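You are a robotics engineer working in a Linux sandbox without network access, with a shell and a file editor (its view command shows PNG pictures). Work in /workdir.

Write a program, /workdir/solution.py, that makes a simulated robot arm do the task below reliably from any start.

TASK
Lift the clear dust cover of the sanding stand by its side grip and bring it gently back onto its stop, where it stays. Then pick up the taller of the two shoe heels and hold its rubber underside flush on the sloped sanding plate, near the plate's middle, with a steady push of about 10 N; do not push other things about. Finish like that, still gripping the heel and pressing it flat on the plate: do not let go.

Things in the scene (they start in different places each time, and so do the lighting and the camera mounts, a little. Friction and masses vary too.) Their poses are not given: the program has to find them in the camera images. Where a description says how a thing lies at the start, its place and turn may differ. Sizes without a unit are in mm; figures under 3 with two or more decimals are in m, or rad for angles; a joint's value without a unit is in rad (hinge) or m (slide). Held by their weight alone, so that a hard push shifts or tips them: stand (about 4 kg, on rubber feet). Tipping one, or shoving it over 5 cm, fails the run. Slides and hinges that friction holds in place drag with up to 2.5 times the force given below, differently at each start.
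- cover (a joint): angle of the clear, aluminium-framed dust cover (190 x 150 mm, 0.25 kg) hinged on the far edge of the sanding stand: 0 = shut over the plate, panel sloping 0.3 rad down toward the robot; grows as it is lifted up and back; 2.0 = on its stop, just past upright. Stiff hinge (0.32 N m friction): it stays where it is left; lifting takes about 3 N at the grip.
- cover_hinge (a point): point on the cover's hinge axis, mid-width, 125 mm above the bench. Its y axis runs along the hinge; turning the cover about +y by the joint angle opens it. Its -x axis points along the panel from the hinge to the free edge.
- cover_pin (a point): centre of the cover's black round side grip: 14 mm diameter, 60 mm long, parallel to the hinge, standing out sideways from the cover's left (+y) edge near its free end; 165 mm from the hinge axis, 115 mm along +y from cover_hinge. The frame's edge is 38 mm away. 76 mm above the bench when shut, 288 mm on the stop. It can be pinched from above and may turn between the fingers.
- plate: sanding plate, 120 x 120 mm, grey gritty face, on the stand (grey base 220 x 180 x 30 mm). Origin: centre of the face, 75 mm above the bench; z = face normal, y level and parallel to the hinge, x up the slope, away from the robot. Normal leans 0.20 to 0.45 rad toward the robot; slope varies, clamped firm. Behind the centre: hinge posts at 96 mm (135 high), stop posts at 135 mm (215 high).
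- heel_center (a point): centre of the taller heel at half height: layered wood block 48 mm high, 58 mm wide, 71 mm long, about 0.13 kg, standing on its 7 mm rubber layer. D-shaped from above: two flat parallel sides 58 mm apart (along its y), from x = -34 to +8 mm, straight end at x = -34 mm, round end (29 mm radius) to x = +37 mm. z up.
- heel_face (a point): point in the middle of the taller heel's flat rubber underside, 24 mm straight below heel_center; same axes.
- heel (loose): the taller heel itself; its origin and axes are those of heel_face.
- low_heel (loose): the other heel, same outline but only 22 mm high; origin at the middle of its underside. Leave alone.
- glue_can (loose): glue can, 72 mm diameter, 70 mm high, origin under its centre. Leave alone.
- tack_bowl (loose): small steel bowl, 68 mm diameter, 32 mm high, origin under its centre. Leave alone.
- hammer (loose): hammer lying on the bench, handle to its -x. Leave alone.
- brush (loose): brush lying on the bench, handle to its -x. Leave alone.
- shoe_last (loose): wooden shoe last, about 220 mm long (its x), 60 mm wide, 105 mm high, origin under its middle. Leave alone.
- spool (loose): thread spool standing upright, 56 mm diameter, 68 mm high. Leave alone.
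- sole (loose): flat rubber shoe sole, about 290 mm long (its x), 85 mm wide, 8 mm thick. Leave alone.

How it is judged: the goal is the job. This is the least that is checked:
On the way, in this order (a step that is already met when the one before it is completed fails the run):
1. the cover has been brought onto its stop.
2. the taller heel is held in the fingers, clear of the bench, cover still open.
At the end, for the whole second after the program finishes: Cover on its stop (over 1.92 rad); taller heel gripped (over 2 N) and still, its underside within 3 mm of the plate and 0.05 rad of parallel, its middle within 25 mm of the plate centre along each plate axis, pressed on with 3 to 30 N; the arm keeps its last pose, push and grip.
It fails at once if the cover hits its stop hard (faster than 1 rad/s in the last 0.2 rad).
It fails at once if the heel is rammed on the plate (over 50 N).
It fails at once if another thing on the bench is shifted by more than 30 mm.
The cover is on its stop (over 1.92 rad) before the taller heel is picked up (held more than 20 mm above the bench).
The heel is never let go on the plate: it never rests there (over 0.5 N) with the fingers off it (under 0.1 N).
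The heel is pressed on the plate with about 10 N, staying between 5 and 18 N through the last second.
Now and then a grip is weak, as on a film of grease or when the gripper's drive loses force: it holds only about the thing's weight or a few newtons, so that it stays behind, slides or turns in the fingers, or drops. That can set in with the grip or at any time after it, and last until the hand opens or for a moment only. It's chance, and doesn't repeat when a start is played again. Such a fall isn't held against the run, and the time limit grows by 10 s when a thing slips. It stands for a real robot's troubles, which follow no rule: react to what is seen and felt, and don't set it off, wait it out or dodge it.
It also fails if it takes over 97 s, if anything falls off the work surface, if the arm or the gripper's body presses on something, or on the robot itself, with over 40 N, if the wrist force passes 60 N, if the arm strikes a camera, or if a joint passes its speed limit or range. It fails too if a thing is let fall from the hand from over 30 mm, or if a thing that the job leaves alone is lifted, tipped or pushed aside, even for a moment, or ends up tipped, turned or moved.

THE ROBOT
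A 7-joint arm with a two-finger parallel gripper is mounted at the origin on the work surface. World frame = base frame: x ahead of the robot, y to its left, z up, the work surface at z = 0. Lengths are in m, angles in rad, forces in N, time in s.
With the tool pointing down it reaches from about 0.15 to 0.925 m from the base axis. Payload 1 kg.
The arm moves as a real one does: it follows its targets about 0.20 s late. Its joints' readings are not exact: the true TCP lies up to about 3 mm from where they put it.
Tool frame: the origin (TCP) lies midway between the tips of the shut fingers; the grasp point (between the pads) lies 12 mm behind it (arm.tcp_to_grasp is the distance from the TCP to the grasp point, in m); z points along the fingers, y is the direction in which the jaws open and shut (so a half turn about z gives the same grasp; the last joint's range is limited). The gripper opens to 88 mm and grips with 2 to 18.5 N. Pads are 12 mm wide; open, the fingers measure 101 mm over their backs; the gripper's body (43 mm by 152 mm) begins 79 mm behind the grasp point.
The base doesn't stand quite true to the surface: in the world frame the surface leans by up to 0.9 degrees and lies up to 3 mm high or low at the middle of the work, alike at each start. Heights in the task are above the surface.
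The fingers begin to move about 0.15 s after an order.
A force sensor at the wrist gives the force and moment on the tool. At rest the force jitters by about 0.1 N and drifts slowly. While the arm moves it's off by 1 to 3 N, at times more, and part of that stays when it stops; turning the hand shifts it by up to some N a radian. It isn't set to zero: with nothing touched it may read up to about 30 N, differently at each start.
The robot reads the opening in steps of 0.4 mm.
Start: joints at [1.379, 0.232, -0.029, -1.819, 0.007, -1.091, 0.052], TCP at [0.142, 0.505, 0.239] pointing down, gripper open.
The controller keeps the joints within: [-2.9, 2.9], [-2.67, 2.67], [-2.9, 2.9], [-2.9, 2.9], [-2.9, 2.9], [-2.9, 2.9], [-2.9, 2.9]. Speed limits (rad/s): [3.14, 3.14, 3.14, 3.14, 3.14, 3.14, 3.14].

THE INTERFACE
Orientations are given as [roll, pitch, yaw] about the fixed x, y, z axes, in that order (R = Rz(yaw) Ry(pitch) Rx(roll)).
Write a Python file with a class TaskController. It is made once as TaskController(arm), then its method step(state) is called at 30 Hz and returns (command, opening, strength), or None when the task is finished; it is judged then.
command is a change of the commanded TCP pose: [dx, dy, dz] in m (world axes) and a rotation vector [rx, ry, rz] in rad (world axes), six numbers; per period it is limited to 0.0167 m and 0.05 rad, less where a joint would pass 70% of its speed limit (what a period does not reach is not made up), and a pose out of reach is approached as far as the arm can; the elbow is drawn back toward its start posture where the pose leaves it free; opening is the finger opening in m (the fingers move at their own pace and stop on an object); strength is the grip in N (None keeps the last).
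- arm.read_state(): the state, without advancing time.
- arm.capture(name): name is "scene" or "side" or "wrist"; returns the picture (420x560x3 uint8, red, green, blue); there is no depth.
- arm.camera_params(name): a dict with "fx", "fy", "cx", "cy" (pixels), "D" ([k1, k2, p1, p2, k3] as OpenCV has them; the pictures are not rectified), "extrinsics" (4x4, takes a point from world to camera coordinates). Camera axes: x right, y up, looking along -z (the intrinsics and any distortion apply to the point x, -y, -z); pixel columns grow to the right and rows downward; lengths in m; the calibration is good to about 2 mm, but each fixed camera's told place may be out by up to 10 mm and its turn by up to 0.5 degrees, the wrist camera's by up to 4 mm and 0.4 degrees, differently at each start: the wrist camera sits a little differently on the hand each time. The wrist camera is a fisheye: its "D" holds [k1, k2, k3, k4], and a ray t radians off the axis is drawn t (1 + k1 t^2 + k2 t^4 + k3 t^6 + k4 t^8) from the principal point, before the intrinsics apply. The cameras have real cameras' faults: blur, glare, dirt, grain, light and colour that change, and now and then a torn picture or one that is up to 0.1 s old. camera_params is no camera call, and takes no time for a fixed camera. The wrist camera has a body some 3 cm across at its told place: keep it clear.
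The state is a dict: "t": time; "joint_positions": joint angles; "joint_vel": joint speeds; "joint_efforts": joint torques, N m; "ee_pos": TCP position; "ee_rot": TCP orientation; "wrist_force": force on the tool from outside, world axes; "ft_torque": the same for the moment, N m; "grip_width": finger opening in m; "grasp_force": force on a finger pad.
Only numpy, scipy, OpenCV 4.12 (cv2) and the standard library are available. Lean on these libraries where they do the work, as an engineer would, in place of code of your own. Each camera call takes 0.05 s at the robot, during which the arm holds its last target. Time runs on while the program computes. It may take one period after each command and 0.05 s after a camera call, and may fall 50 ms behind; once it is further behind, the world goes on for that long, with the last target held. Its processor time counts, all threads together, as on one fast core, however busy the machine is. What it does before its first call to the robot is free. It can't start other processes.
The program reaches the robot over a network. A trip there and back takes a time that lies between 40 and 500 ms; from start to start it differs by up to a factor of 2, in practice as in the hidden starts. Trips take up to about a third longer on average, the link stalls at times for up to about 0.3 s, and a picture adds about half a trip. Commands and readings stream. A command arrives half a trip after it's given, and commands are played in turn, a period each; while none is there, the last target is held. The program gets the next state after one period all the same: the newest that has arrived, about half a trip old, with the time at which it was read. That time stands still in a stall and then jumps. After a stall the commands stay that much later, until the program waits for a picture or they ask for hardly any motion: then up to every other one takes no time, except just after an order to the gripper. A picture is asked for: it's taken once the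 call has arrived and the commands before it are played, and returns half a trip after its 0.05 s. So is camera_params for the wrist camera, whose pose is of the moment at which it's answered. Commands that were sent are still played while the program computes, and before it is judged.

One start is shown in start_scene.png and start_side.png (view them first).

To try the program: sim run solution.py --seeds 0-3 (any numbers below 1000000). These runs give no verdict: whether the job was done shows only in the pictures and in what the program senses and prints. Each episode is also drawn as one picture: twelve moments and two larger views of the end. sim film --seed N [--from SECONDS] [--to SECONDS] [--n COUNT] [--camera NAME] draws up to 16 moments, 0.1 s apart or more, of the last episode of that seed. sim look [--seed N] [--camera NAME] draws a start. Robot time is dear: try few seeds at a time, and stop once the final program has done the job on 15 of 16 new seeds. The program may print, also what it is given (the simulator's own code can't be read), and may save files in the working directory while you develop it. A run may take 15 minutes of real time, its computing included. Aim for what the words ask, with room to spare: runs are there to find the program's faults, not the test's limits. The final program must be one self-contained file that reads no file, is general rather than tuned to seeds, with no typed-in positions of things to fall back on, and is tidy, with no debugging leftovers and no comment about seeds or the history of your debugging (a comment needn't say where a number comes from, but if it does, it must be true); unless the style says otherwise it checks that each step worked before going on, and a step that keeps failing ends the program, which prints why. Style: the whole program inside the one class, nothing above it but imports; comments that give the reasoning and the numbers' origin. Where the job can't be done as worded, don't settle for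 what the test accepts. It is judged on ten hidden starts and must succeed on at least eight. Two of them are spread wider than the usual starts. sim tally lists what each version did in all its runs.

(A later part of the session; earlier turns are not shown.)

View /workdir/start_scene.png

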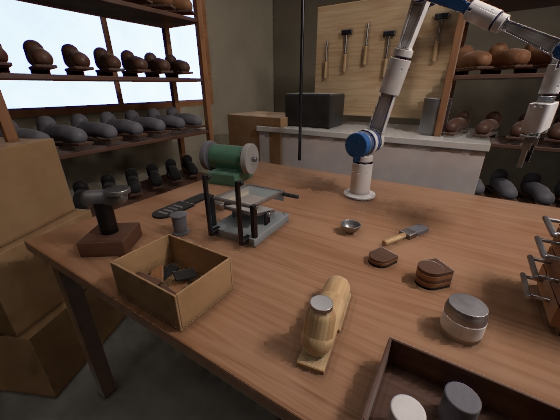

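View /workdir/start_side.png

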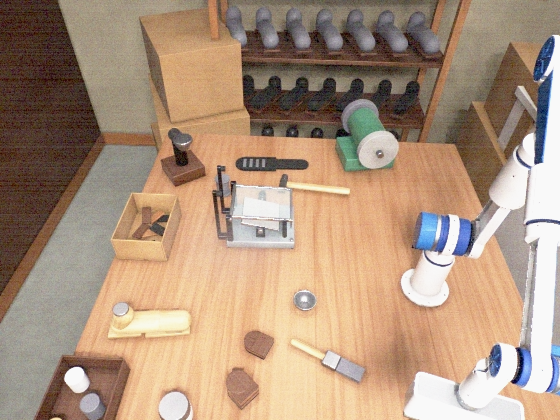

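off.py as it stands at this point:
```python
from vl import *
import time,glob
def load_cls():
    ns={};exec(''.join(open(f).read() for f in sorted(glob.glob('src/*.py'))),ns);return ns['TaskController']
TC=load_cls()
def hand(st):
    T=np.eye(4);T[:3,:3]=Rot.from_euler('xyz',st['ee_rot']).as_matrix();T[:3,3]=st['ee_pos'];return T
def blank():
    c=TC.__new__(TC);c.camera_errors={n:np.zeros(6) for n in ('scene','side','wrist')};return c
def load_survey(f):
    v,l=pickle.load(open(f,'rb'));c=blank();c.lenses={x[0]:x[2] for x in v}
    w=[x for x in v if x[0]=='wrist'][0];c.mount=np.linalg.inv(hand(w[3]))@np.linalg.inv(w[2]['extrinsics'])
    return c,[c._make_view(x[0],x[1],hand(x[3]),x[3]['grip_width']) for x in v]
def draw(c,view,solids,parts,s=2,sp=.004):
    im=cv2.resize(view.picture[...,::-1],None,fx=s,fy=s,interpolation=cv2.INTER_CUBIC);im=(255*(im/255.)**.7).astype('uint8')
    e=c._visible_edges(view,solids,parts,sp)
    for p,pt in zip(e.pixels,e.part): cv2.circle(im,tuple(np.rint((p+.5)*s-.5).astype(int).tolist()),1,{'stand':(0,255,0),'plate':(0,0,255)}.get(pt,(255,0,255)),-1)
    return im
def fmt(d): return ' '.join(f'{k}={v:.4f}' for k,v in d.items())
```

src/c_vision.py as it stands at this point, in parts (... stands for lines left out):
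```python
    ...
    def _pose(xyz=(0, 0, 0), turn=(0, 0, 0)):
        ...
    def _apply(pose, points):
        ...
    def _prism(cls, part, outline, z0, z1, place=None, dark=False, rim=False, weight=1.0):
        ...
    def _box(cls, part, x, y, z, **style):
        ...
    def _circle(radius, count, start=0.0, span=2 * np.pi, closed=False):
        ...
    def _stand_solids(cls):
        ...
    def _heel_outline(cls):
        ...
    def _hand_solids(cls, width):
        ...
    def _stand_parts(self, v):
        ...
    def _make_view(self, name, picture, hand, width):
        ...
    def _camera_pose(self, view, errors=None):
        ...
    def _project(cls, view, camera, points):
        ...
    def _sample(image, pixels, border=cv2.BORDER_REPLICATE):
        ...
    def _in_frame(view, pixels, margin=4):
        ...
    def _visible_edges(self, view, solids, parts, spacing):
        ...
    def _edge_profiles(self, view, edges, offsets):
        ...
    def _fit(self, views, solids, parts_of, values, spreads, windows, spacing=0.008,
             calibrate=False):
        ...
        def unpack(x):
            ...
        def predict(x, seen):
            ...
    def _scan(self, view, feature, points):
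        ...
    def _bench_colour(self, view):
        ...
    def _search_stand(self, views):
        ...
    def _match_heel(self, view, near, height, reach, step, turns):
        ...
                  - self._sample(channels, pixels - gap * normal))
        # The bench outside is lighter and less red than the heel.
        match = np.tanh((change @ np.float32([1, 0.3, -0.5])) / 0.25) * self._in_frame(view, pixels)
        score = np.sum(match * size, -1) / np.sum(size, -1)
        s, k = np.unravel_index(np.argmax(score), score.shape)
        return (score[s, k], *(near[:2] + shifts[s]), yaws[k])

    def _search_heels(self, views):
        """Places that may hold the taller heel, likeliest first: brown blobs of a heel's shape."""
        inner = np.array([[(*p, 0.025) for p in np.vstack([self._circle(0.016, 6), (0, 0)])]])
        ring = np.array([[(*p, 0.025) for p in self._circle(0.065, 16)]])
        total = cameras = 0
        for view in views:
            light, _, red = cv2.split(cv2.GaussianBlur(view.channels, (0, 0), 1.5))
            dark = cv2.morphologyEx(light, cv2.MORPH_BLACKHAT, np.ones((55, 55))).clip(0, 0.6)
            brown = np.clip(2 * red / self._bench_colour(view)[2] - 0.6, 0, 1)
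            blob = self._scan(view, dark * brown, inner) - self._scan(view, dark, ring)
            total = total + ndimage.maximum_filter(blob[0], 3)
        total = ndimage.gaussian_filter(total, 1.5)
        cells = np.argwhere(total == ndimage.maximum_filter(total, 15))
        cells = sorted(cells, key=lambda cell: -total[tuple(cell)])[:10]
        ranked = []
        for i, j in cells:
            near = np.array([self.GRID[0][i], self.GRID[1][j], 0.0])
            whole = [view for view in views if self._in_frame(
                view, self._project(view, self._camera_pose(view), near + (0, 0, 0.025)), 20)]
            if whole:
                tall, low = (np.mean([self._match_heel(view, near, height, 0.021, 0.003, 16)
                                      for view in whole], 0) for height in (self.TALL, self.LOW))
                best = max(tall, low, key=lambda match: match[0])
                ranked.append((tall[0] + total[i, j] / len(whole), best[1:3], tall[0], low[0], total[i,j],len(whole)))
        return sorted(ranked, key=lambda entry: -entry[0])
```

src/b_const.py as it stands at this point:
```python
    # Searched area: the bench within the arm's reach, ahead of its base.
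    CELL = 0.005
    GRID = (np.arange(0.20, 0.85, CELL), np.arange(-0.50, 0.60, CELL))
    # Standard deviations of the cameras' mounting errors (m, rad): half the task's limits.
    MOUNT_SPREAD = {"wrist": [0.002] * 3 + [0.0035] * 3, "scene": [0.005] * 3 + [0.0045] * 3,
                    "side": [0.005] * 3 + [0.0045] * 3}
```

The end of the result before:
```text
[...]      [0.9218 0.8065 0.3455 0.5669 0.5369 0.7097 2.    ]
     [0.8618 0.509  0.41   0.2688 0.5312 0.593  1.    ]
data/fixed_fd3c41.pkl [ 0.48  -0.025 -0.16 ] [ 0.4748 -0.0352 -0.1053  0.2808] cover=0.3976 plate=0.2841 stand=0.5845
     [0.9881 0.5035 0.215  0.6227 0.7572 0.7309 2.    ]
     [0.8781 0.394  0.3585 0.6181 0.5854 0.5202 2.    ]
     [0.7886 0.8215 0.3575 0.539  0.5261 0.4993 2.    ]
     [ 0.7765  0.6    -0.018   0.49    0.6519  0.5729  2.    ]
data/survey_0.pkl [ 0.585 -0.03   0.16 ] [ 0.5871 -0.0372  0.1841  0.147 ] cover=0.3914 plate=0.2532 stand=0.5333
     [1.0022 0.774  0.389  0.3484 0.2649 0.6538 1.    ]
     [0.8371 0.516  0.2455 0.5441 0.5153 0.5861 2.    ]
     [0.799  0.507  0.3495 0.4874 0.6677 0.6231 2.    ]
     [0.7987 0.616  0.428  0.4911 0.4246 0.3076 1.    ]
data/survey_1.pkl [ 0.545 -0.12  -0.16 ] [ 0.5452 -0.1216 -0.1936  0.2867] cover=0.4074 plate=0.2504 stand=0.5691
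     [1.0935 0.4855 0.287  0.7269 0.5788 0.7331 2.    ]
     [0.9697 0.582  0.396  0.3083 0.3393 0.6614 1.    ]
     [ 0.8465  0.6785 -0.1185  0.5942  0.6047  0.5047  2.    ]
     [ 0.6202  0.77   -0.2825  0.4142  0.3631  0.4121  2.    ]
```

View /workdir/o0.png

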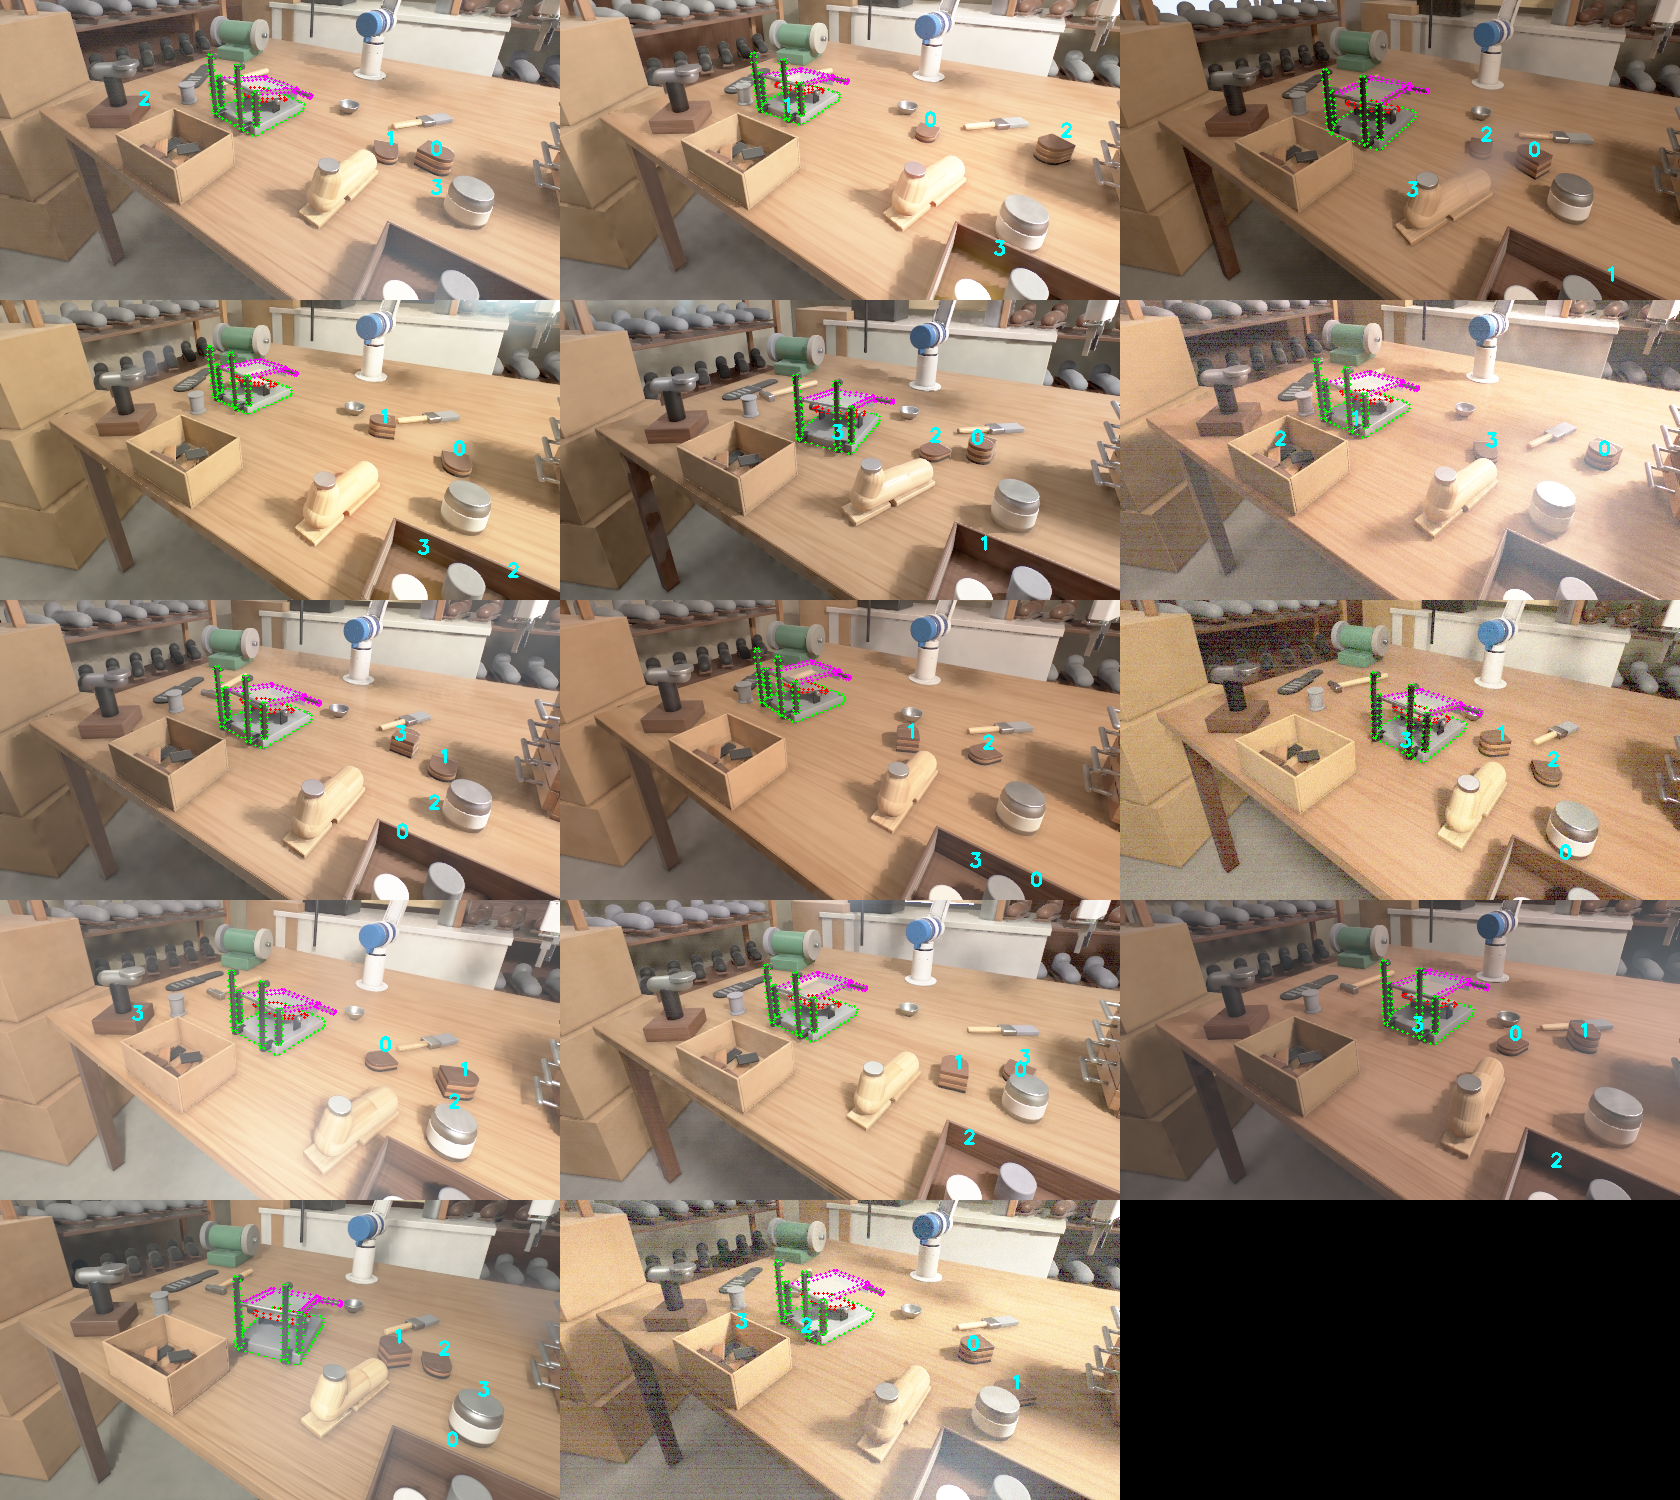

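```bash
cd /workdir; python3 - <<'E'
s=open('/workdir/src/c_vision.py').read()
a=s.index('    def _search_heels')
s=s[:a]+'''    def _search_heels(self, views):
        """Matches (score, x, y, yaw) of places that may hold the taller heel, likeliest first."""
        inner = np.array([[(*p, 0.025) for p in np.vstack([self._circle(0.016, 6), (0, 0)])]])
        ring = np.array([[(*p, 0.025) for p in self._circle(0.065, 16)]])
        blobs = 0
        for view in views:
            # A heel is a brown patch, darker than the bench within two heel lengths around it.
            light, _, red = cv2.split(cv2.GaussianBlur(view.channels, (0, 0), 1.5))
            span = 111 if view.name == "wrist" else 55
            dark = cv2.morphologyEx(light, cv2.MORPH_BLACKHAT, np.ones((span, span))).clip(0, 0.6)
            brown = np.clip(2 * red / self._bench_colour(view)[2] - 0.6, 0, 1)
            blob = self._scan(view, dark * brown, inner) - self._scan(view, dark, ring)
            blobs = blobs + ndimage.maximum_filter(blob[0], 3)
        blobs = ndimage.gaussian_filter(blobs, 1.5)
        grid = np.stack(np.meshgrid(*self.GRID, [0.0], indexing="ij"), -1)[:, :, 0]
        beside = self._apply(np.linalg.inv(self._stand_parts(self.stand)["stand"]), grid)
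        free = np.any(np.abs(beside[..., :2] - (0.03, 0)) > (0.16, 0.12), -1)
        peaks = (blobs == ndimage.maximum_filter(blobs, 13)) & (blobs > 0.05) & free
        peaks &= np.linalg.norm(grid, axis=-1) < self.WORKING_REACH
        ranked = []
        for blob, near in sorted(zip(blobs[peaks], grid[peaks]), key=lambda peak: -peak[0])[:6]:
            whole = [view for view in views if self._in_frame(
                view, self._project(view, self._camera_pose(view), near + (0, 0, 0.025)), 20)]
            if whole:
                matches = [self._match_heel(view, near, self.TALL, 0.024, 0.003, 24)
                           for view in whole]
                score = np.mean([match[0] for match in matches]) + blob / len(whole) / 2
                ranked.append((score, *max(matches)[1:]))
        return sorted(ranked, reverse=True)

'''
open('/workdir/src/c_vision.py','w').write(s)
E
cat > src/b_const.py <<'E'
    GRIP = 18.5  # the gripper's strongest: the pads' friction alone carries the push
    PUSH = 10.0
    PIN_DEPTH = 0.024  # the turning pin rolls along the pads, up to 12 mm, so it is held deep
    TIP_HEIGHT = 0.016  # fingertips above the heel's underside: room for it to slide in the grip
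    GRIP_X = -0.002  # on the heel's flat sides, over its centre of mass
    HOVER = 0.10  # fingertips above the bench: clears the heels, keeps the hand below the open pin
    SENSOR_BACK = 0.0

    # Searched area: the bench ahead of the base, out to where the arm can still tilt its hand.
    CELL = 0.005
    GRID = (np.arange(0.20, 0.85, CELL), np.arange(-0.50, 0.60, CELL))
    WORKING_REACH = 0.78
    # Standard deviations of the cameras' mounting errors (m, rad): half the task's limits.
    MOUNT_SPREAD = {"wrist": [0.002] * 3 + [0.0035] * 3, "scene": [0.005] * 3 + [0.0045] * 3,
                    "side": [0.005] * 3 + [0.0045] * 3}

    def __init__(self, arm):
        self.arm = arm
        self.solids = self._stand_solids()
        self.heel_solids = [self._prism("heel", self._heel_outline(), 0, self.TALL, rim=True)]
        self.state = arm.read_state()
        self.recent = deque([self.state], maxlen=30)
        # The commanded pose: x, y, z, yaw, and the tilt from pointing down about world x and y.
        self.target = np.r_[self.state["ee_pos"], self.state["ee_rot"][2], 0, 0]
        self.opening, self.strength = 0.088, self.GRIP
        self.lenses = {name: arm.camera_params(name) for name in self.MOUNT_SPREAD}
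        self.mount = np.linalg.inv(self.lenses["wrist"]["extrinsics"] @ self._hand())
        self.camera_errors = {name: np.zeros(6) for name in self.lenses}
        self.stand = None
        self.stand_views = []
        self.job = self._do_job()

    def step(self, state):
        self.state = state
        self.recent.append(state)
        try:
            return next(self.job), self.opening, self.strength
        except StopIteration:
            print("Done: cover on its stop, heel pressed flush on the plate.")
        except self.Failure as why:
            print(f"Stopped: {why}.")
        return None

    # ------------------------------------------------------------------ the job

    def _do_job(self):
        fixed = self._fixed_views()
        yield from self._find_stand(fixed)
        yield from self._open_cover()
        places = self._search_heels(fixed)
        heel = None
        for _ in range(4):
            if heel is None:
                heel = yield from self._find_heel(places)
            trouble = yield from self._pick_heel(heel)
            trouble = trouble or (yield from self._carry_to_plate())
            trouble = trouble or (yield from self._press())
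            if not trouble:
                return
            print(f"Trying again: {trouble}.")
            heel = yield from self._put_back(heel)
            if heel is None:
                places = self._search_heels(self._fixed_views())
        raise self.Failure(trouble)

    # ------------------------------------------------------------------ the cover

    def _find_stand(self, fixed):
        x, y, yaw = self._search_stand(fixed)
        self.stand = dict(x=x, y=y, z=0.0, yaw=yaw, lean_x=0.0, lean_y=0.0, slope=0.325, angle=0.0)
        rough = dict(x=0.02, y=0.02, yaw=0.1, angle=0.1)
        fits = [self._fit(fixed, self.solids, self._stand_parts, {**self.stand, "angle": angle},
                          rough, (3, 2, 1), 0.012, calibrate=True) for angle in (0.1, 0.3, 0.5)]
        self.stand, found = max(fits, key=lambda fit: fit[1].get("cover", 0))
        if found.get("stand", 0) < 0.3:
            raise self.Failure("the sanding stand is not to be seen")
        # Two views a quarter turn apart also tell how the camera sits on the hand.
        front = self._aim(self._on_stand(0, 0.02, 0.09, tilt_y=-0.2), 0.38)
        yield from self._travel(np.r_[self.target[:2], front[2], self.target[3:]], front)
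        self.stand_views.append(self._wrist_view())
        yield from self._travel(self._aim(self._on_stand(0, 0.05, 0.09, np.pi / 2, -0.3), 0.31))
        self._look_at_stand((8, 5, 3, 2, 1))

    def _look_at_stand(self, windows, angles=None):
        """Take a wrist picture and refit the stand to all of them, from each given cover angle."""
        spreads = dict(x=0.02, y=0.02, z=0.003, lean_x=0.008, lean_y=0.008, yaw=0.1, angle=0.2,
                       slope=0.15)
        for _ in range(3):
            view = self._wrist_view()
            start = {**self.stand, "z": 0.0, "lean_x": 0.0, "lean_y": 0.0}
            for name, part, guesses in (("angle", "cover", angles),
                                        ("slope", "plate", np.linspace(0.2, 0.45, 5))):
                if angles is not None:
                    fits = [self._fit([view], self.solids, self._stand_parts,
                                      {**self.stand, name: guess}, {name: 0.1}, (4, 2))
                            for guess in guesses]
                    start[name] = max(fits, key=lambda fit: fit[1].get(part, 0))[0][name]
            stand, found = self._fit(self.stand_views + [view], self.solids, self._stand_parts,
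                                     start, spreads, windows, calibrate=True)
            if min(found.get("stand", 0), found.get("cover", 0)) > 0.2:
                self.stand = stand
                self.stand_views.append(view)
                return
        raise self.Failure("the stand's outline does not match the wrist camera's pictures")

    def _pin_pose(self, angle, outward=0.0, above=0.0):
        """Hand pose that pinches the pin from above, with the camera on the side off the cover."""
        rise, radius = angle - self.SHUT_SLOPE, self.PIN_RADIUS + outward
        x, _, z = self.HINGE + radius * np.array([-np.cos(rise), 0, np.sin(rise)])
        return self._on_stand(x, self.PIN_Y + 0.002, z - self.PIN_DEPTH + above, np.pi / 2)

    def _open_cover(self):
        for _ in range(4):
            self.opening = 0.05
            above = self._pin_pose(self.stand["angle"], above=0.05)
            yield from self._travel(np.r_[above[:2], max(above[2], self.target[2] - 0.04),
                                          above[3:]], above)
            self._look_at_stand((3, 2, 1))
            angle = self.stand["angle"]
            for view in self.stand_views:
                view.known.setdefault("angle", angle)
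            if (yield from self._travel(self._pin_pose(angle), speed=0.08, guard=8)):
                zero = self._force()
                if abs((yield from self._grip(12.0)) - 0.014) < 0.004:
                    angle = yield from self._swing_cover(angle, zero)
            yield from self._release(0.05)
            # The side view shows both the cover's angle and the plate's slope best.
            side = self._aim(self._on_stand(0, 0, 0.12, np.pi / 2, -0.55), 0.37)
            clear = np.r_[self.target[:2], max(self.target[2] + 0.07, side[2]), self.target[3:]]
            yield from self._travel(clear, side)
            self._look_at_stand((3, 2, 1), np.arange(angle, self.stand["angle"] - 0.15, -0.12))
            if self.stand["angle"] > self.STOP - 0.04:
                return
            print(f"Trying again: the cover is at {self.stand['angle']:.2f} rad.")
        raise self.Failure("the cover could not be brought onto its stop")

    def _swing_cover(self, angle, zero):
        """Lead the pin round the hinge until the stop is felt. Returns the angle reached."""
        turn = self._stand_parts(self.stand)["stand"][:3, :3]
        outward, rate, drag = 0.0, 0.0, []
        while angle < self.STOP + 0.05:
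            rise = angle - self.SHUT_SLOPE
            force = (self._force(3) - zero) @ turn
            pull = force @ (-np.cos(rise), 0, np.sin(rise))
            resistance = -force @ (np.sin(rise), 0, np.cos(rise))
            if self.state["grip_width"] < 0.009 or np.linalg.norm(force) > 20:
                break
            if self.STOP - 0.3 < angle < self.STOP - 0.05:
                drag.append(resistance)
            elif drag and resistance > np.median(drag) + 2.5:
                break
            # Give way along the radius, beyond the sensor's 2 N of error in motion.
            outward += 3e-4 * (pull - np.clip(pull, -2, 2)) * self.DT
            # Some 14 N at the raised pin would tip the stand, so the stop is met at 7 mm/s.
            rate = min(rate + 1.2 * self.DT, 0.55, max(0.045, 2.0 * (self.STOP - 0.02 - angle)))
            angle += rate * self.DT
            yield self._command(self._pin_pose(angle, outward))
        return angle

    # ------------------------------------------------------------------ the heel

    def _heel_parts(self, v):
        stretch = np.diag([1, 1, v["height"] / self.TALL, 1])
        return {"heel": self._pose((v["x"], v["y"], v["z"]), (0, 0, v["yaw"])) @ stretch}

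    def _fit_heel(self, views, x, y, yaw):
        """The heel near a place, if its outline is there and it is the taller one."""
        spreads = dict(x=0.01, y=0.01, z=0.002, yaw=0.2, height=0.02)
        fits = [self._fit(views, self.heel_solids, self._heel_parts,
                          dict(x=x, y=y, z=0.0, yaw=yaw, height=height), spreads, (4, 2, 1), 0.005)
                for height in (self.TALL, self.LOW)]
        heel, found = max(fits, key=lambda fit: fit[1].get("heel", 0))
        if found.get("heel", 0) > 0.3 and abs(heel["height"] - self.TALL) < 0.012:
            return heel
        return None

    def _find_heel(self, places):
        """Look down on the likeliest places from high up, then closely at what seems to be it."""
        for _, x, y, _ in places[:3]:
            self.opening = 0.076
            survey = self._aim(np.array([x, y, 0.02, self.stand["yaw"], 0, 0]), 0.47)
            yield from self._travel(*self._way_round(self.target, survey), survey)
            wide = self._wrist_view()
            for match in self._search_heels([wide])[:3]:
                heel = self._fit_heel([wide], *match[1:])
                heel = heel and (yield from self._look_at_heel(heel, [wide]))
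                if heel:
                    return heel
        raise self.Failure("the taller heel is not to be found standing on the bench")

    def _look_at_heel(self, heel, views):
        above = self._heel_pose(heel, self.HOVER)
        yield from self._travel(*self._way_round(self.target, above), above)
        for _ in range(2):
            view = self._wrist_view()
            near = np.array([heel["x"], heel["y"], heel["z"]])
            match = self._match_heel(view, near, self.TALL, 0.016, 0.002, 48)
            seen = self._fit_heel(views + [view], *match[1:])
            if seen:
                return seen
        return None

    def _heel_pose(self, heel, tip_height):
        """Hand pose across the heel's flat sides, the way round that is nearer the stand's yaw."""
        pose = self._heel_parts(heel)["heel"]
        x, y, top = self._apply(pose, (self.GRIP_X, 0, self.TALL))
        yaw = self.stand["yaw"] + (heel["yaw"] - self.stand["yaw"] + np.pi / 2) % np.pi - np.pi / 2
        return np.array([x, y, top - self.TALL + tip_height, yaw, 0, 0])

    def _way_round(self, start, end):
        """Waypoints that keep the hand off the open cover's pin when it goes up or down."""
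        low, high = sorted((start, end), key=lambda pose: pose[2])
        stand = self._stand_parts(self.stand)["stand"]
        x, y, _ = self._apply(np.linalg.inv(stand), low[:3])
        # The hand reaches 0.10 from its axis; the pin ends at y = 0.145, x = 0.11.
        if high[2] - low[2] < 0.03 or x < -0.03 or abs(y) > 0.27:
            return []
        way = [np.r_[self._apply(stand, (-0.05, y, 0))[:2], z, low[3:]] for z in (start[2], end[2])]
        return way

    def _pick_heel(self, heel):
        """Each step with the heel returns what went wrong, or None."""
        yield from self._travel(self._heel_pose(heel, 0.065), settle=False)
        if not (yield from self._travel(self._heel_pose(heel, self.TIP_HEIGHT), speed=0.07,
                                        guard=6)):
            return "a finger touched something on the way down to the heel"
        if abs((yield from self._grip(self.GRIP)) - 0.058) > 0.004:
            return "the fingers did not close on the heel's flat sides"
        # Closing has centred the heel between the pads and squared it to them.
        flipped = np.cos(heel["yaw"] - self.target[3]) < 0
        self.held = dict(x=self.GRIP_X * (1 if flipped else -1), y=0.0, z=self.TIP_HEIGHT,
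                         pitch=0.0, yaw=np.pi * flipped)
        self.held = self._see_held() or self.held
        self.gripped = self.held
        yield from self._travel(self._heel_pose(heel, self.HOVER), speed=0.15)
        return self._check_held()

    def _held_parts(self, v, hand):
        """The heel between the pads: it can slide along them and pitch about the jaws' axis."""
        return {"heel": hand @ self._pose((v["x"], v["y"], v["z"] - self.TALL / 2),
                                          (0, v["pitch"], 0))
                @ self._pose((0, 0, self.TALL / 2), (np.pi, 0, 0)) @ self._pose(turn=(0, 0, v["yaw"]))}

    def _see_held(self):
        view = self._wrist_view()
        spreads = dict(x=0.004, y=0.002, z=0.006, pitch=0.05)
        held, found = self._fit([view], self.heel_solids, lambda v: self._held_parts(v, view.hand),
                                self.held, spreads, (6, 4, 2, 1), 0.004)
        return held if found.get("heel", 0) > 0.3 else None

    def _holding(self):
        return abs(self.state["grip_width"] - 0.058) < 0.006

    def _check_held(self):
        if not self._holding():
            return "the heel left the fingers"
        held = self._see_held() or self._see_held()
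        if held is None:
            return "the heel is not seen where it was gripped"
        self.held = held
        if abs(held["z"] - self.gripped["z"]) > 0.006 or abs(held["pitch"] - self.gripped["pitch"]) > 0.12:
            return "the heel moved in the fingers"
        return None

    def _on_plate(self, gap):
        """Hand pose that holds the heel's underside this far over the plate's middle."""
        plate = self._stand_parts(self.stand)["plate"]
        normal = plate[:3, 2]
        tilt = np.cross((0, 0, 1), normal)[:2] * np.arccos(normal[2]) / np.hypot(*normal[:2])
        return np.r_[self._apply(plate, (0, 0, self.held["z"] + gap)), self.stand["yaw"], tilt]

    def _lane(self):
        """Waypoints from beside the stand to over the plate, in front of the open cover."""
        turn = self._on_plate(0)[3:]
        return [np.r_[self._on_stand(*place)[:3], turn]
                for place in ((-0.07, 0.19, self.HOVER + 0.01), (-0.04, 0.11, 0.14))
                ] + [self._on_plate(0.04)]

    def _carry_to_plate(self):
        yield from self._travel(*self._lane(), speed=0.25)
        return self._check_held()

    def _press(self):
        yield from self._travel(self._on_plate(0.008), speed=0.08)
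        yield from self._wait(0.3)
        zero, zero_torque = self._force(9), self._force(9, "ft_torque")
        normal = -self._matrix(self.target)[:3, 2]
        for i in range(240):
            push = (self._force(2) - zero) @ normal
            speed = np.clip(4e-4 * (self.PUSH - push), -0.004, 0.004)
            yield self._command(self.target - np.r_[normal * speed * self.DT, 0, 0, 0])
        return None

    def _put_back(self, heel):
        raise self.Failure("no recovery yet")
        yield

    # ------------------------------------------------------------------ moving and feeling

    def _hand(self):
        """The hand's pose as the robot reads it."""
        return self._pose(self.state["ee_pos"],
                          Rotation.from_euler("xyz", self.state["ee_rot"]).as_rotvec())

    @classmethod
    def _matrix(cls, pose):
        return (cls._pose(pose[:3], (*pose[4:], 0)) @ cls._pose(turn=(0, 0, pose[3]))
                @ cls._pose(turn=(np.pi, 0, 0)))

    def _on_stand(self, x, y, z, yaw=0.0, tilt_x=0.0, tilt_y=0.0):
        """A hand pose given in the stand's frame."""
        stand = self._stand_parts(self.stand)["stand"]
        return np.r_[self._apply(stand, (x, y, z)), self.stand["yaw"] + yaw,
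                     stand[:2, :2] @ (tilt_x, tilt_y)]

    def _aim(self, pose, distance):
        """Back off from a pose until the camera sees its point above the fingers, this far away."""
        point = self._apply(self.mount, distance * np.array([0, np.sin(0.19), -np.cos(0.19)]))
        return np.r_[pose[:3] - self._matrix(pose)[:3, :3] @ point, pose[3:]]

    def _force(self, count=6, key="wrist_force"):
        return np.mean([state[key] for state in list(self.recent)[-count:]], 0)

    def _command(self, pose):
        turn = self._matrix(pose)[:3, :3] @ self._matrix(self.target)[:3, :3].T
        change = np.r_[pose[:3] - self.target[:3], Rotation.from_matrix(turn).as_rotvec()]
        self.target = np.array(pose)
        return change

    def _wait(self, seconds):
        for _ in range(round(seconds / self.DT)):
            yield np.zeros(6)

    def _travel(self, *poses, speed=0.35, guard=None, settle=True):
        """Move through the poses, rounding the corners. False if more than guard N was met."""
        corners = np.array([self.target, *poses])
        legs = np.diff(corners, axis=0)
        # 1.2 rad/s of the hand keeps the joints under the controller's 2.2 rad/s.
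        times = np.r_[0, np.cumsum(np.maximum(np.linalg.norm(legs[:, :3], axis=1) / speed,
                                              np.linalg.norm(legs[:, 3:], axis=1) / 1.2) + 1e-6)]
        ticks = np.arange(-7, times[-1] / self.DT + 8) * self.DT
        path = np.stack([np.interp(ticks, times, column) for column in corners.T], 1)
        path = ndimage.convolve1d(path, np.hanning(15) / np.hanning(15).sum(), 0, mode="nearest")
        zero = self._force()
        for pose in path:
            if guard and np.linalg.norm(self._force(3) - zero) > guard:
                # The target runs ahead of the hand: take it back to where the touch was felt.
                yield from self._travel(np.r_[self.state["ee_pos"], self.target[3:]])
                return False
            yield self._command(pose)
        if settle:
            yield from self._settle()
        return not guard or np.linalg.norm(self._force(3) - zero) <= guard

    def _settle(self):
        """Wait for the arm to arrive, making up for motion that the controller left out."""
        for _ in range(3):
            still = 0
            for _ in range(90):
                goal, hand = self._matrix(self.target), self._hand()
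                miss = goal[:3, 3] - hand[:3, 3]
                twist = Rotation.from_matrix(goal[:3, :3] @ hand[:3, :3].T).as_rotvec()
                there = np.linalg.norm(miss) < 0.002 and np.linalg.norm(twist) < 0.008
                fresh = self.state["t"] > self.recent[-2]["t"]
                still = still + fresh if np.abs(self.state["joint_vel"]).max() < 0.012 else 0
                if there and still >= 2:
                    return
                if still >= 20:
                    break
                yield np.zeros(6)
            if np.linalg.norm(miss) > 0.05:
                break
            for _ in range(15):
                yield np.r_[miss, twist] / 15
        raise self.Failure("the arm does not reach its target")

    def _grip(self, strength):
        """Close the fingers and return the width at which they stop."""
        self.opening, self.strength = 0.0, strength
        start, opened = self.state["t"], self.state["grip_width"]
        while self.state["t"] < start + 3:
            yield np.zeros(6)
            widths = [state["grip_width"] for state in self.recent if state["t"] > self.state["t"] - 0.2]
            if len(widths) > 3 and np.ptp(widths) < 5e-4 and widths[-1] < opened - 0.003:
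                break
        return self.state["grip_width"]

    def _release(self, opening):
        self.opening = opening
        start = self.state["t"]
        while self.state["grip_width"] < opening - 0.006:
            if self.state["t"] > start + 3:
                raise self.Failure("the fingers do not open")
            yield np.zeros(6)

    def _fixed_views(self):
        """Two pictures from each fixed camera, averaged against the grain."""
        return [self._make_view(name, np.mean([self.arm.capture(name) for _ in range(2)], 0),
                                None, None) for name in ("scene", "side")]

    def _wrist_view(self):
        picture = self.arm.capture("wrist")
        self.state = self.arm.read_state()
        return self._make_view("wrist", picture, self._hand(), self.state["grip_width"])

E
cat > dbg_tail.py <<'E'


_Base = TaskController
import pickle, time, hashlib, inspect
np.set_printoptions(precision=4, suppress=True, linewidth=170)
class TaskController(_Base):
    def __init__(s, arm):
        s.V=[];s.L=[];s.F=[];s.tag=None;s.phase=None
        super().__init__(arm)
    def _make_view(s,*a):
        v=super()._make_view(*a);s.V.append(v);v.t=s.state['t'];return v
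    def _fit(s,views,solids,parts_of,values,spreads,windows,*a,**k):
        r=super()._fit(views,solids,parts_of,values,spreads,windows,*a,**k)
        s.F.append(dict(t=s.state['t'],views=[[id(w) for w in s.V].index(id(v)) for v in views],start=dict(values),out=r,free=list(spreads),err={n:e.copy() for n,e in s.camera_errors.items()},parts=parts_of(r[0]),windows=windows))
        return r
    def step(s,st):
        try: r=super().step(st)
        except Exception:
            import traceback;print(traceback.format_exc());r=None
        g=s.job;names=[]
        while g is not None and g.gi_frame is not None:
            names.append(g.gi_code.co_name);g=g.gi_yieldfrom
        s.L.append((st,s.target.copy(),names,s.opening))
        if r is None:
            h=hashlib.md5(np.array([s.L[0][0]['wrist_force']]).tobytes()+str(time.time()).encode()).hexdigest()[:6]
            V=[dict(name=v.name,picture=np.uint8(v.picture),hand=v.hand,width=v.width,t=v.t,known=v.known) for v in s.V]
            pickle.dump(dict(V=V,L=s.L,F=s.F,lenses=s.lenses,mount=s.mount,stand=s.stand,notes=getattr(s,'notes',None)),open(f'data/run_{h}.pkl','wb'))
            print('LOG',h)
        return r
E
cat > go.sh <<'E'
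#!/bin/bash
# usage: go.sh seeds [extra patch file]
cd /workdir
python3 -c "
import glob
open('solution.py','w').write(''.join(open(f).read() for f in sorted(glob.glob('src/*.py'))).rstrip()+'\n')"
cat solution.py dbg_tail.py $2 > dbg.py
sim run dbg.py --seeds $1 | tee last.txt
python3 - <<'P'
import re,os,glob
seed=None
for l in open('last.txt'):
    m=re.match(r'seed (\d+):',l)
    if m: seed=m.group(1)
    m=re.search(r'LOG (\w+)',l)
    if m:
        k=len(glob.glob(f'data/s{seed}_*'));os.rename(f'data/run_{m.group(1)}.pkl',f'data/s{seed}_{k}.pkl')
P
E
chmod +x go.sh
cat > rep.py <<'E'
from off import *
import sys
def load(tag):
    d=pickle.load(open(f'data/{tag}.pkl','rb'));c=blank();c.lenses=d['lenses'];c.mount=d['mount'];c.stand=d['stand'];c.solids=c._stand_solids();c.heel_solids=[c._prism("heel",c._heel_outline(),0,c.TALL,rim=True)]
    V=[c._make_view(v['name'],v['picture'],v['hand'],v['width']) for v in d['V']]
    for v,w in zip(V,d['V']): v.known=w['known'];v.t=w['t']
    return c,V,d
def plot(series,t,fn,H=200,W=1600):
    rows=[]
    for name,y in series.items():
        y=np.array(y,float).reshape(len(t),-1);im=np.full((H,W,3),255,'uint8');lo,hi=y.min(),y.max()+1e-9
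        X=(t-t[0])/(t[-1]-t[0])*(W-80)+70
        for s in range(int(np.ceil(t[0])),int(t[-1])+1):
            x=int((s-t[0])/(t[-1]-t[0])*(W-80)+70);cv2.line(im,(x,0),(x,H),(230,230,230));cv2.putText(im,str(s),(x,H-2),0,.35,(0,0,0))
        for v in np.linspace(lo,hi,5):
            yy=int(H-15-(v-lo)/(hi-lo)*(H-30));cv2.line(im,(70,yy),(W,yy),(230,230,230));cv2.putText(im,f'{v:.3f}',(0,yy),0,.45,(0,0,0))
        for k in range(y.shape[1]): cv2.polylines(im,[np.c_[X,H-15-(y[:,k]-lo)/(hi-lo)*(H-30)].astype('int32')],False,[(0,0,255),(0,150,0),(255,0,0),(0,0,0)][k%4])
        cv2.putText(im,name,(80,14),0,.55,(0,0,0));rows.append(im)
    cv2.imwrite(fn,np.vstack(rows))
if __name__=='__main__':
    c,V,d=load(sys.argv[1]);L=d['L'];prev=None
    ph=[]
    for st,tg,n,o in L:
        k='/'.join(x for x in n[1:] if x not in('_settle',))
        if k!=prev: ph.append(f"{st['t']:.1f} {k}");prev=k
    print(' | '.join(ph))
    last={}
    for f in d['F']:
        if len(f['free'])>1:
            print(f"{f['t']:.1f}",f['views'],fmt({k:f['out'][0][k] for k in f['free']}),'|',fmt(f['out'][1]), f['err']['wrist'] if 'slope' in f['free'] else '')
            i=f['views'][-1]
            if i not in last or last[i]['t']!=f['t'] or sum(f['out'][1].values())>sum(last[i]['out'][1].values()): last[i]=f
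    ims=[]
    for i,v in enumerate(V):
        if v.name!='wrist': continue
        if i in last:
            f=last[i];c.camera_errors=f['err'];ims.append(draw(c,v,c.heel_solids if 'heel' in f['parts'] else c.solids,f['parts'],1,.008))
        else: ims.append(v.picture[...,::-1].copy())
        cv2.putText(ims[-1],f'{i} t={v.t:.1f}',(5,20),0,.6,(255,255,0),2)
    cv2.imwrite('o0.png',mont(ims,3 if len(ims)<10 else 4))
    a,b=(float(x) for x in sys.argv[2:4]) if len(sys.argv)>2 else (0,200)
    L=[l for l in L if a<=l[0]['t']<=b];t=np.array([l[0]['t'] for l in L]);g=lambda k:np.array([l[0][k] for l in L])
    plot({'F':g('wrist_force')-g('wrist_force')[0],'T':g('ft_torque')-g('ft_torque')[0],'err mm':1000*(g('ee_pos')-np.array([l[1][:3] for l in L])).clip(-.01,.01),'z':g('ee_pos')[:,2],'width':g('grip_width')*1000,'gf':g('grasp_force')},t,'o1.png')
E
./go.sh 1; python3 rep.py s1_0
```

View /workdir/o0.png

View /workdir/o1.png

```text
seed 1: ran (45.28 s, 1.45 s of it while the program computed)
  peaks (forces smoothed over 0.04 s; joint_speed as a share of its limit): {'wrist_N': 15.03, 'joint_speed': 0.36}
  printed:
    Stopped: the taller heel is not to be found standing on the bench.
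    LOG a11cda
seed 1 drawn, picture: /workdir/pics/film_16_1.png
1 run
0.1 _find_stand/_travel | 18.5 _open_cover/_travel | 22.2 _open_cover/_grip | 22.9 _open_cover/_swing_cover | 28.6 _open_cover/_release | 29.1 _open_cover/_travel | 32.8 _find_heel/_travel | 43.5 
0.1 [0, 1] x=0.5871 y=-0.0370 yaw=0.1841 angle=0.1471 | stand=0.5337 plate=0.2498 cover=0.3926 
0.1 [0, 1] x=0.5870 y=-0.0370 yaw=0.1840 angle=0.1483 | stand=0.5338 plate=0.2521 cover=0.3928 
0.1 [0, 1] x=0.5873 y=-0.0366 yaw=0.1830 angle=0.2078 | stand=0.5560 plate=0.2722 cover=0.3071 
18.7 [2, 3] x=0.5918 y=-0.0333 z=-0.0010 lean_x=-0.0013 lean_y=-0.0005 yaw=0.1741 angle=0.1363 slope=0.2688 | stand=0.4521 plate=0.3806 cover=0.5909 [ 0.0017  0.001   0.0013  0.0011 -0.0013 -0.0001]
20.6 [2, 3, 4] x=0.5922 y=-0.0337 z=-0.0027 lean_x=-0.0019 lean_y=0.0033 yaw=0.1802 angle=0.1319 slope=0.2748 | stand=0.4699 plate=0.3699 cover=0.5641 [ 0.0028  0.0027 -0.0005 -0.0012 -0.0009  0.0067]
33.1 [2, 3, 4, 5] x=0.5921 y=-0.0331 z=-0.0023 lean_x=-0.0002 lean_y=0.0040 yaw=0.1821 angle=2.0186 slope=0.2694 | stand=0.4757 plate=0.4075 cover=0.5417 [ 0.0028  0.0031 -0.     -0.0023 -0.0002  0.0088]
40.3 [6] x=0.6225 y=0.4244 z=-0.0001 yaw=-0.4133 height=0.0341 | heel=0.2177 
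40.3 [6] x=0.6172 y=0.4262 z=-0.0003 yaw=-0.4068 height=0.0028 | heel=0.2434 
40.3 [6] x=0.6136 y=0.2416 z=-0.0002 yaw=-3.0207 height=0.0240 | heel=0.2259 
40.3 [6] x=0.6045 y=0.2398 z=-0.0002 yaw=-3.0270 height=0.0029 | heel=0.2268 
40.3 [6] x=0.4889 y=0.3463 z=0.0003 yaw=0.0803 height=0.0187 | heel=0.3369 
40.3 [6] x=0.4876 y=0.3460 z=0.0003 yaw=0.0443 height=0.0140 | heel=0.3404 
41.9 [7] x=0.6127 y=0.4237 z=0.0003 yaw=-3.2684 height=0.0635 | heel=0.2317 
41.9 [7] x=0.6116 y=0.4270 z=0.0001 yaw=-3.2703 height=0.0305 | heel=0.2456 
41.9 [7] x=0.5146 y=0.3546 z=-0.0002 yaw=0.2596 height=0.0210 | heel=0.4235 
41.9 [7] x=0.5144 y=0.3546 z=0.0001 yaw=0.2582 height=0.0188 | heel=0.4353 
41.9 [7] x=0.5207 y=0.2654 z=0.0002 yaw=0.9943 height=0.0520 | heel=0.2374 
41.9 [7] x=0.5183 y=0.2668 z=0.0002 yaw=0.8463 height=0.0296 | heel=0.2437 
43.7 [8] x=0.6182 y=0.4368 z=0.0001 yaw=1.5446 height=0.0451 | heel=0.2421 
43.7 [8] x=0.6161 y=0.4366 z=0.0002 yaw=1.4846 height=0.0242 | heel=0.2659 
43.7 [8] x=0.5165 y=0.3568 z=0.0002 yaw=0.1202 height=0.0251 | heel=0.4136 
43.7 [8] x=0.5161 y=0.3568 z=0.0003 yaw=0.1212 height=0.0235 | heel=0.4137 
43.7 [8] x=0.4729 y=0.5967 z=-0.0003 yaw=-1.6017 height=0.0607 | heel=0.2690 
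43.7 [8] x=0.4740 y=0.6043 z=-0.0001 yaw=-1.5790 height=0.0032 | heel=0.2977
```

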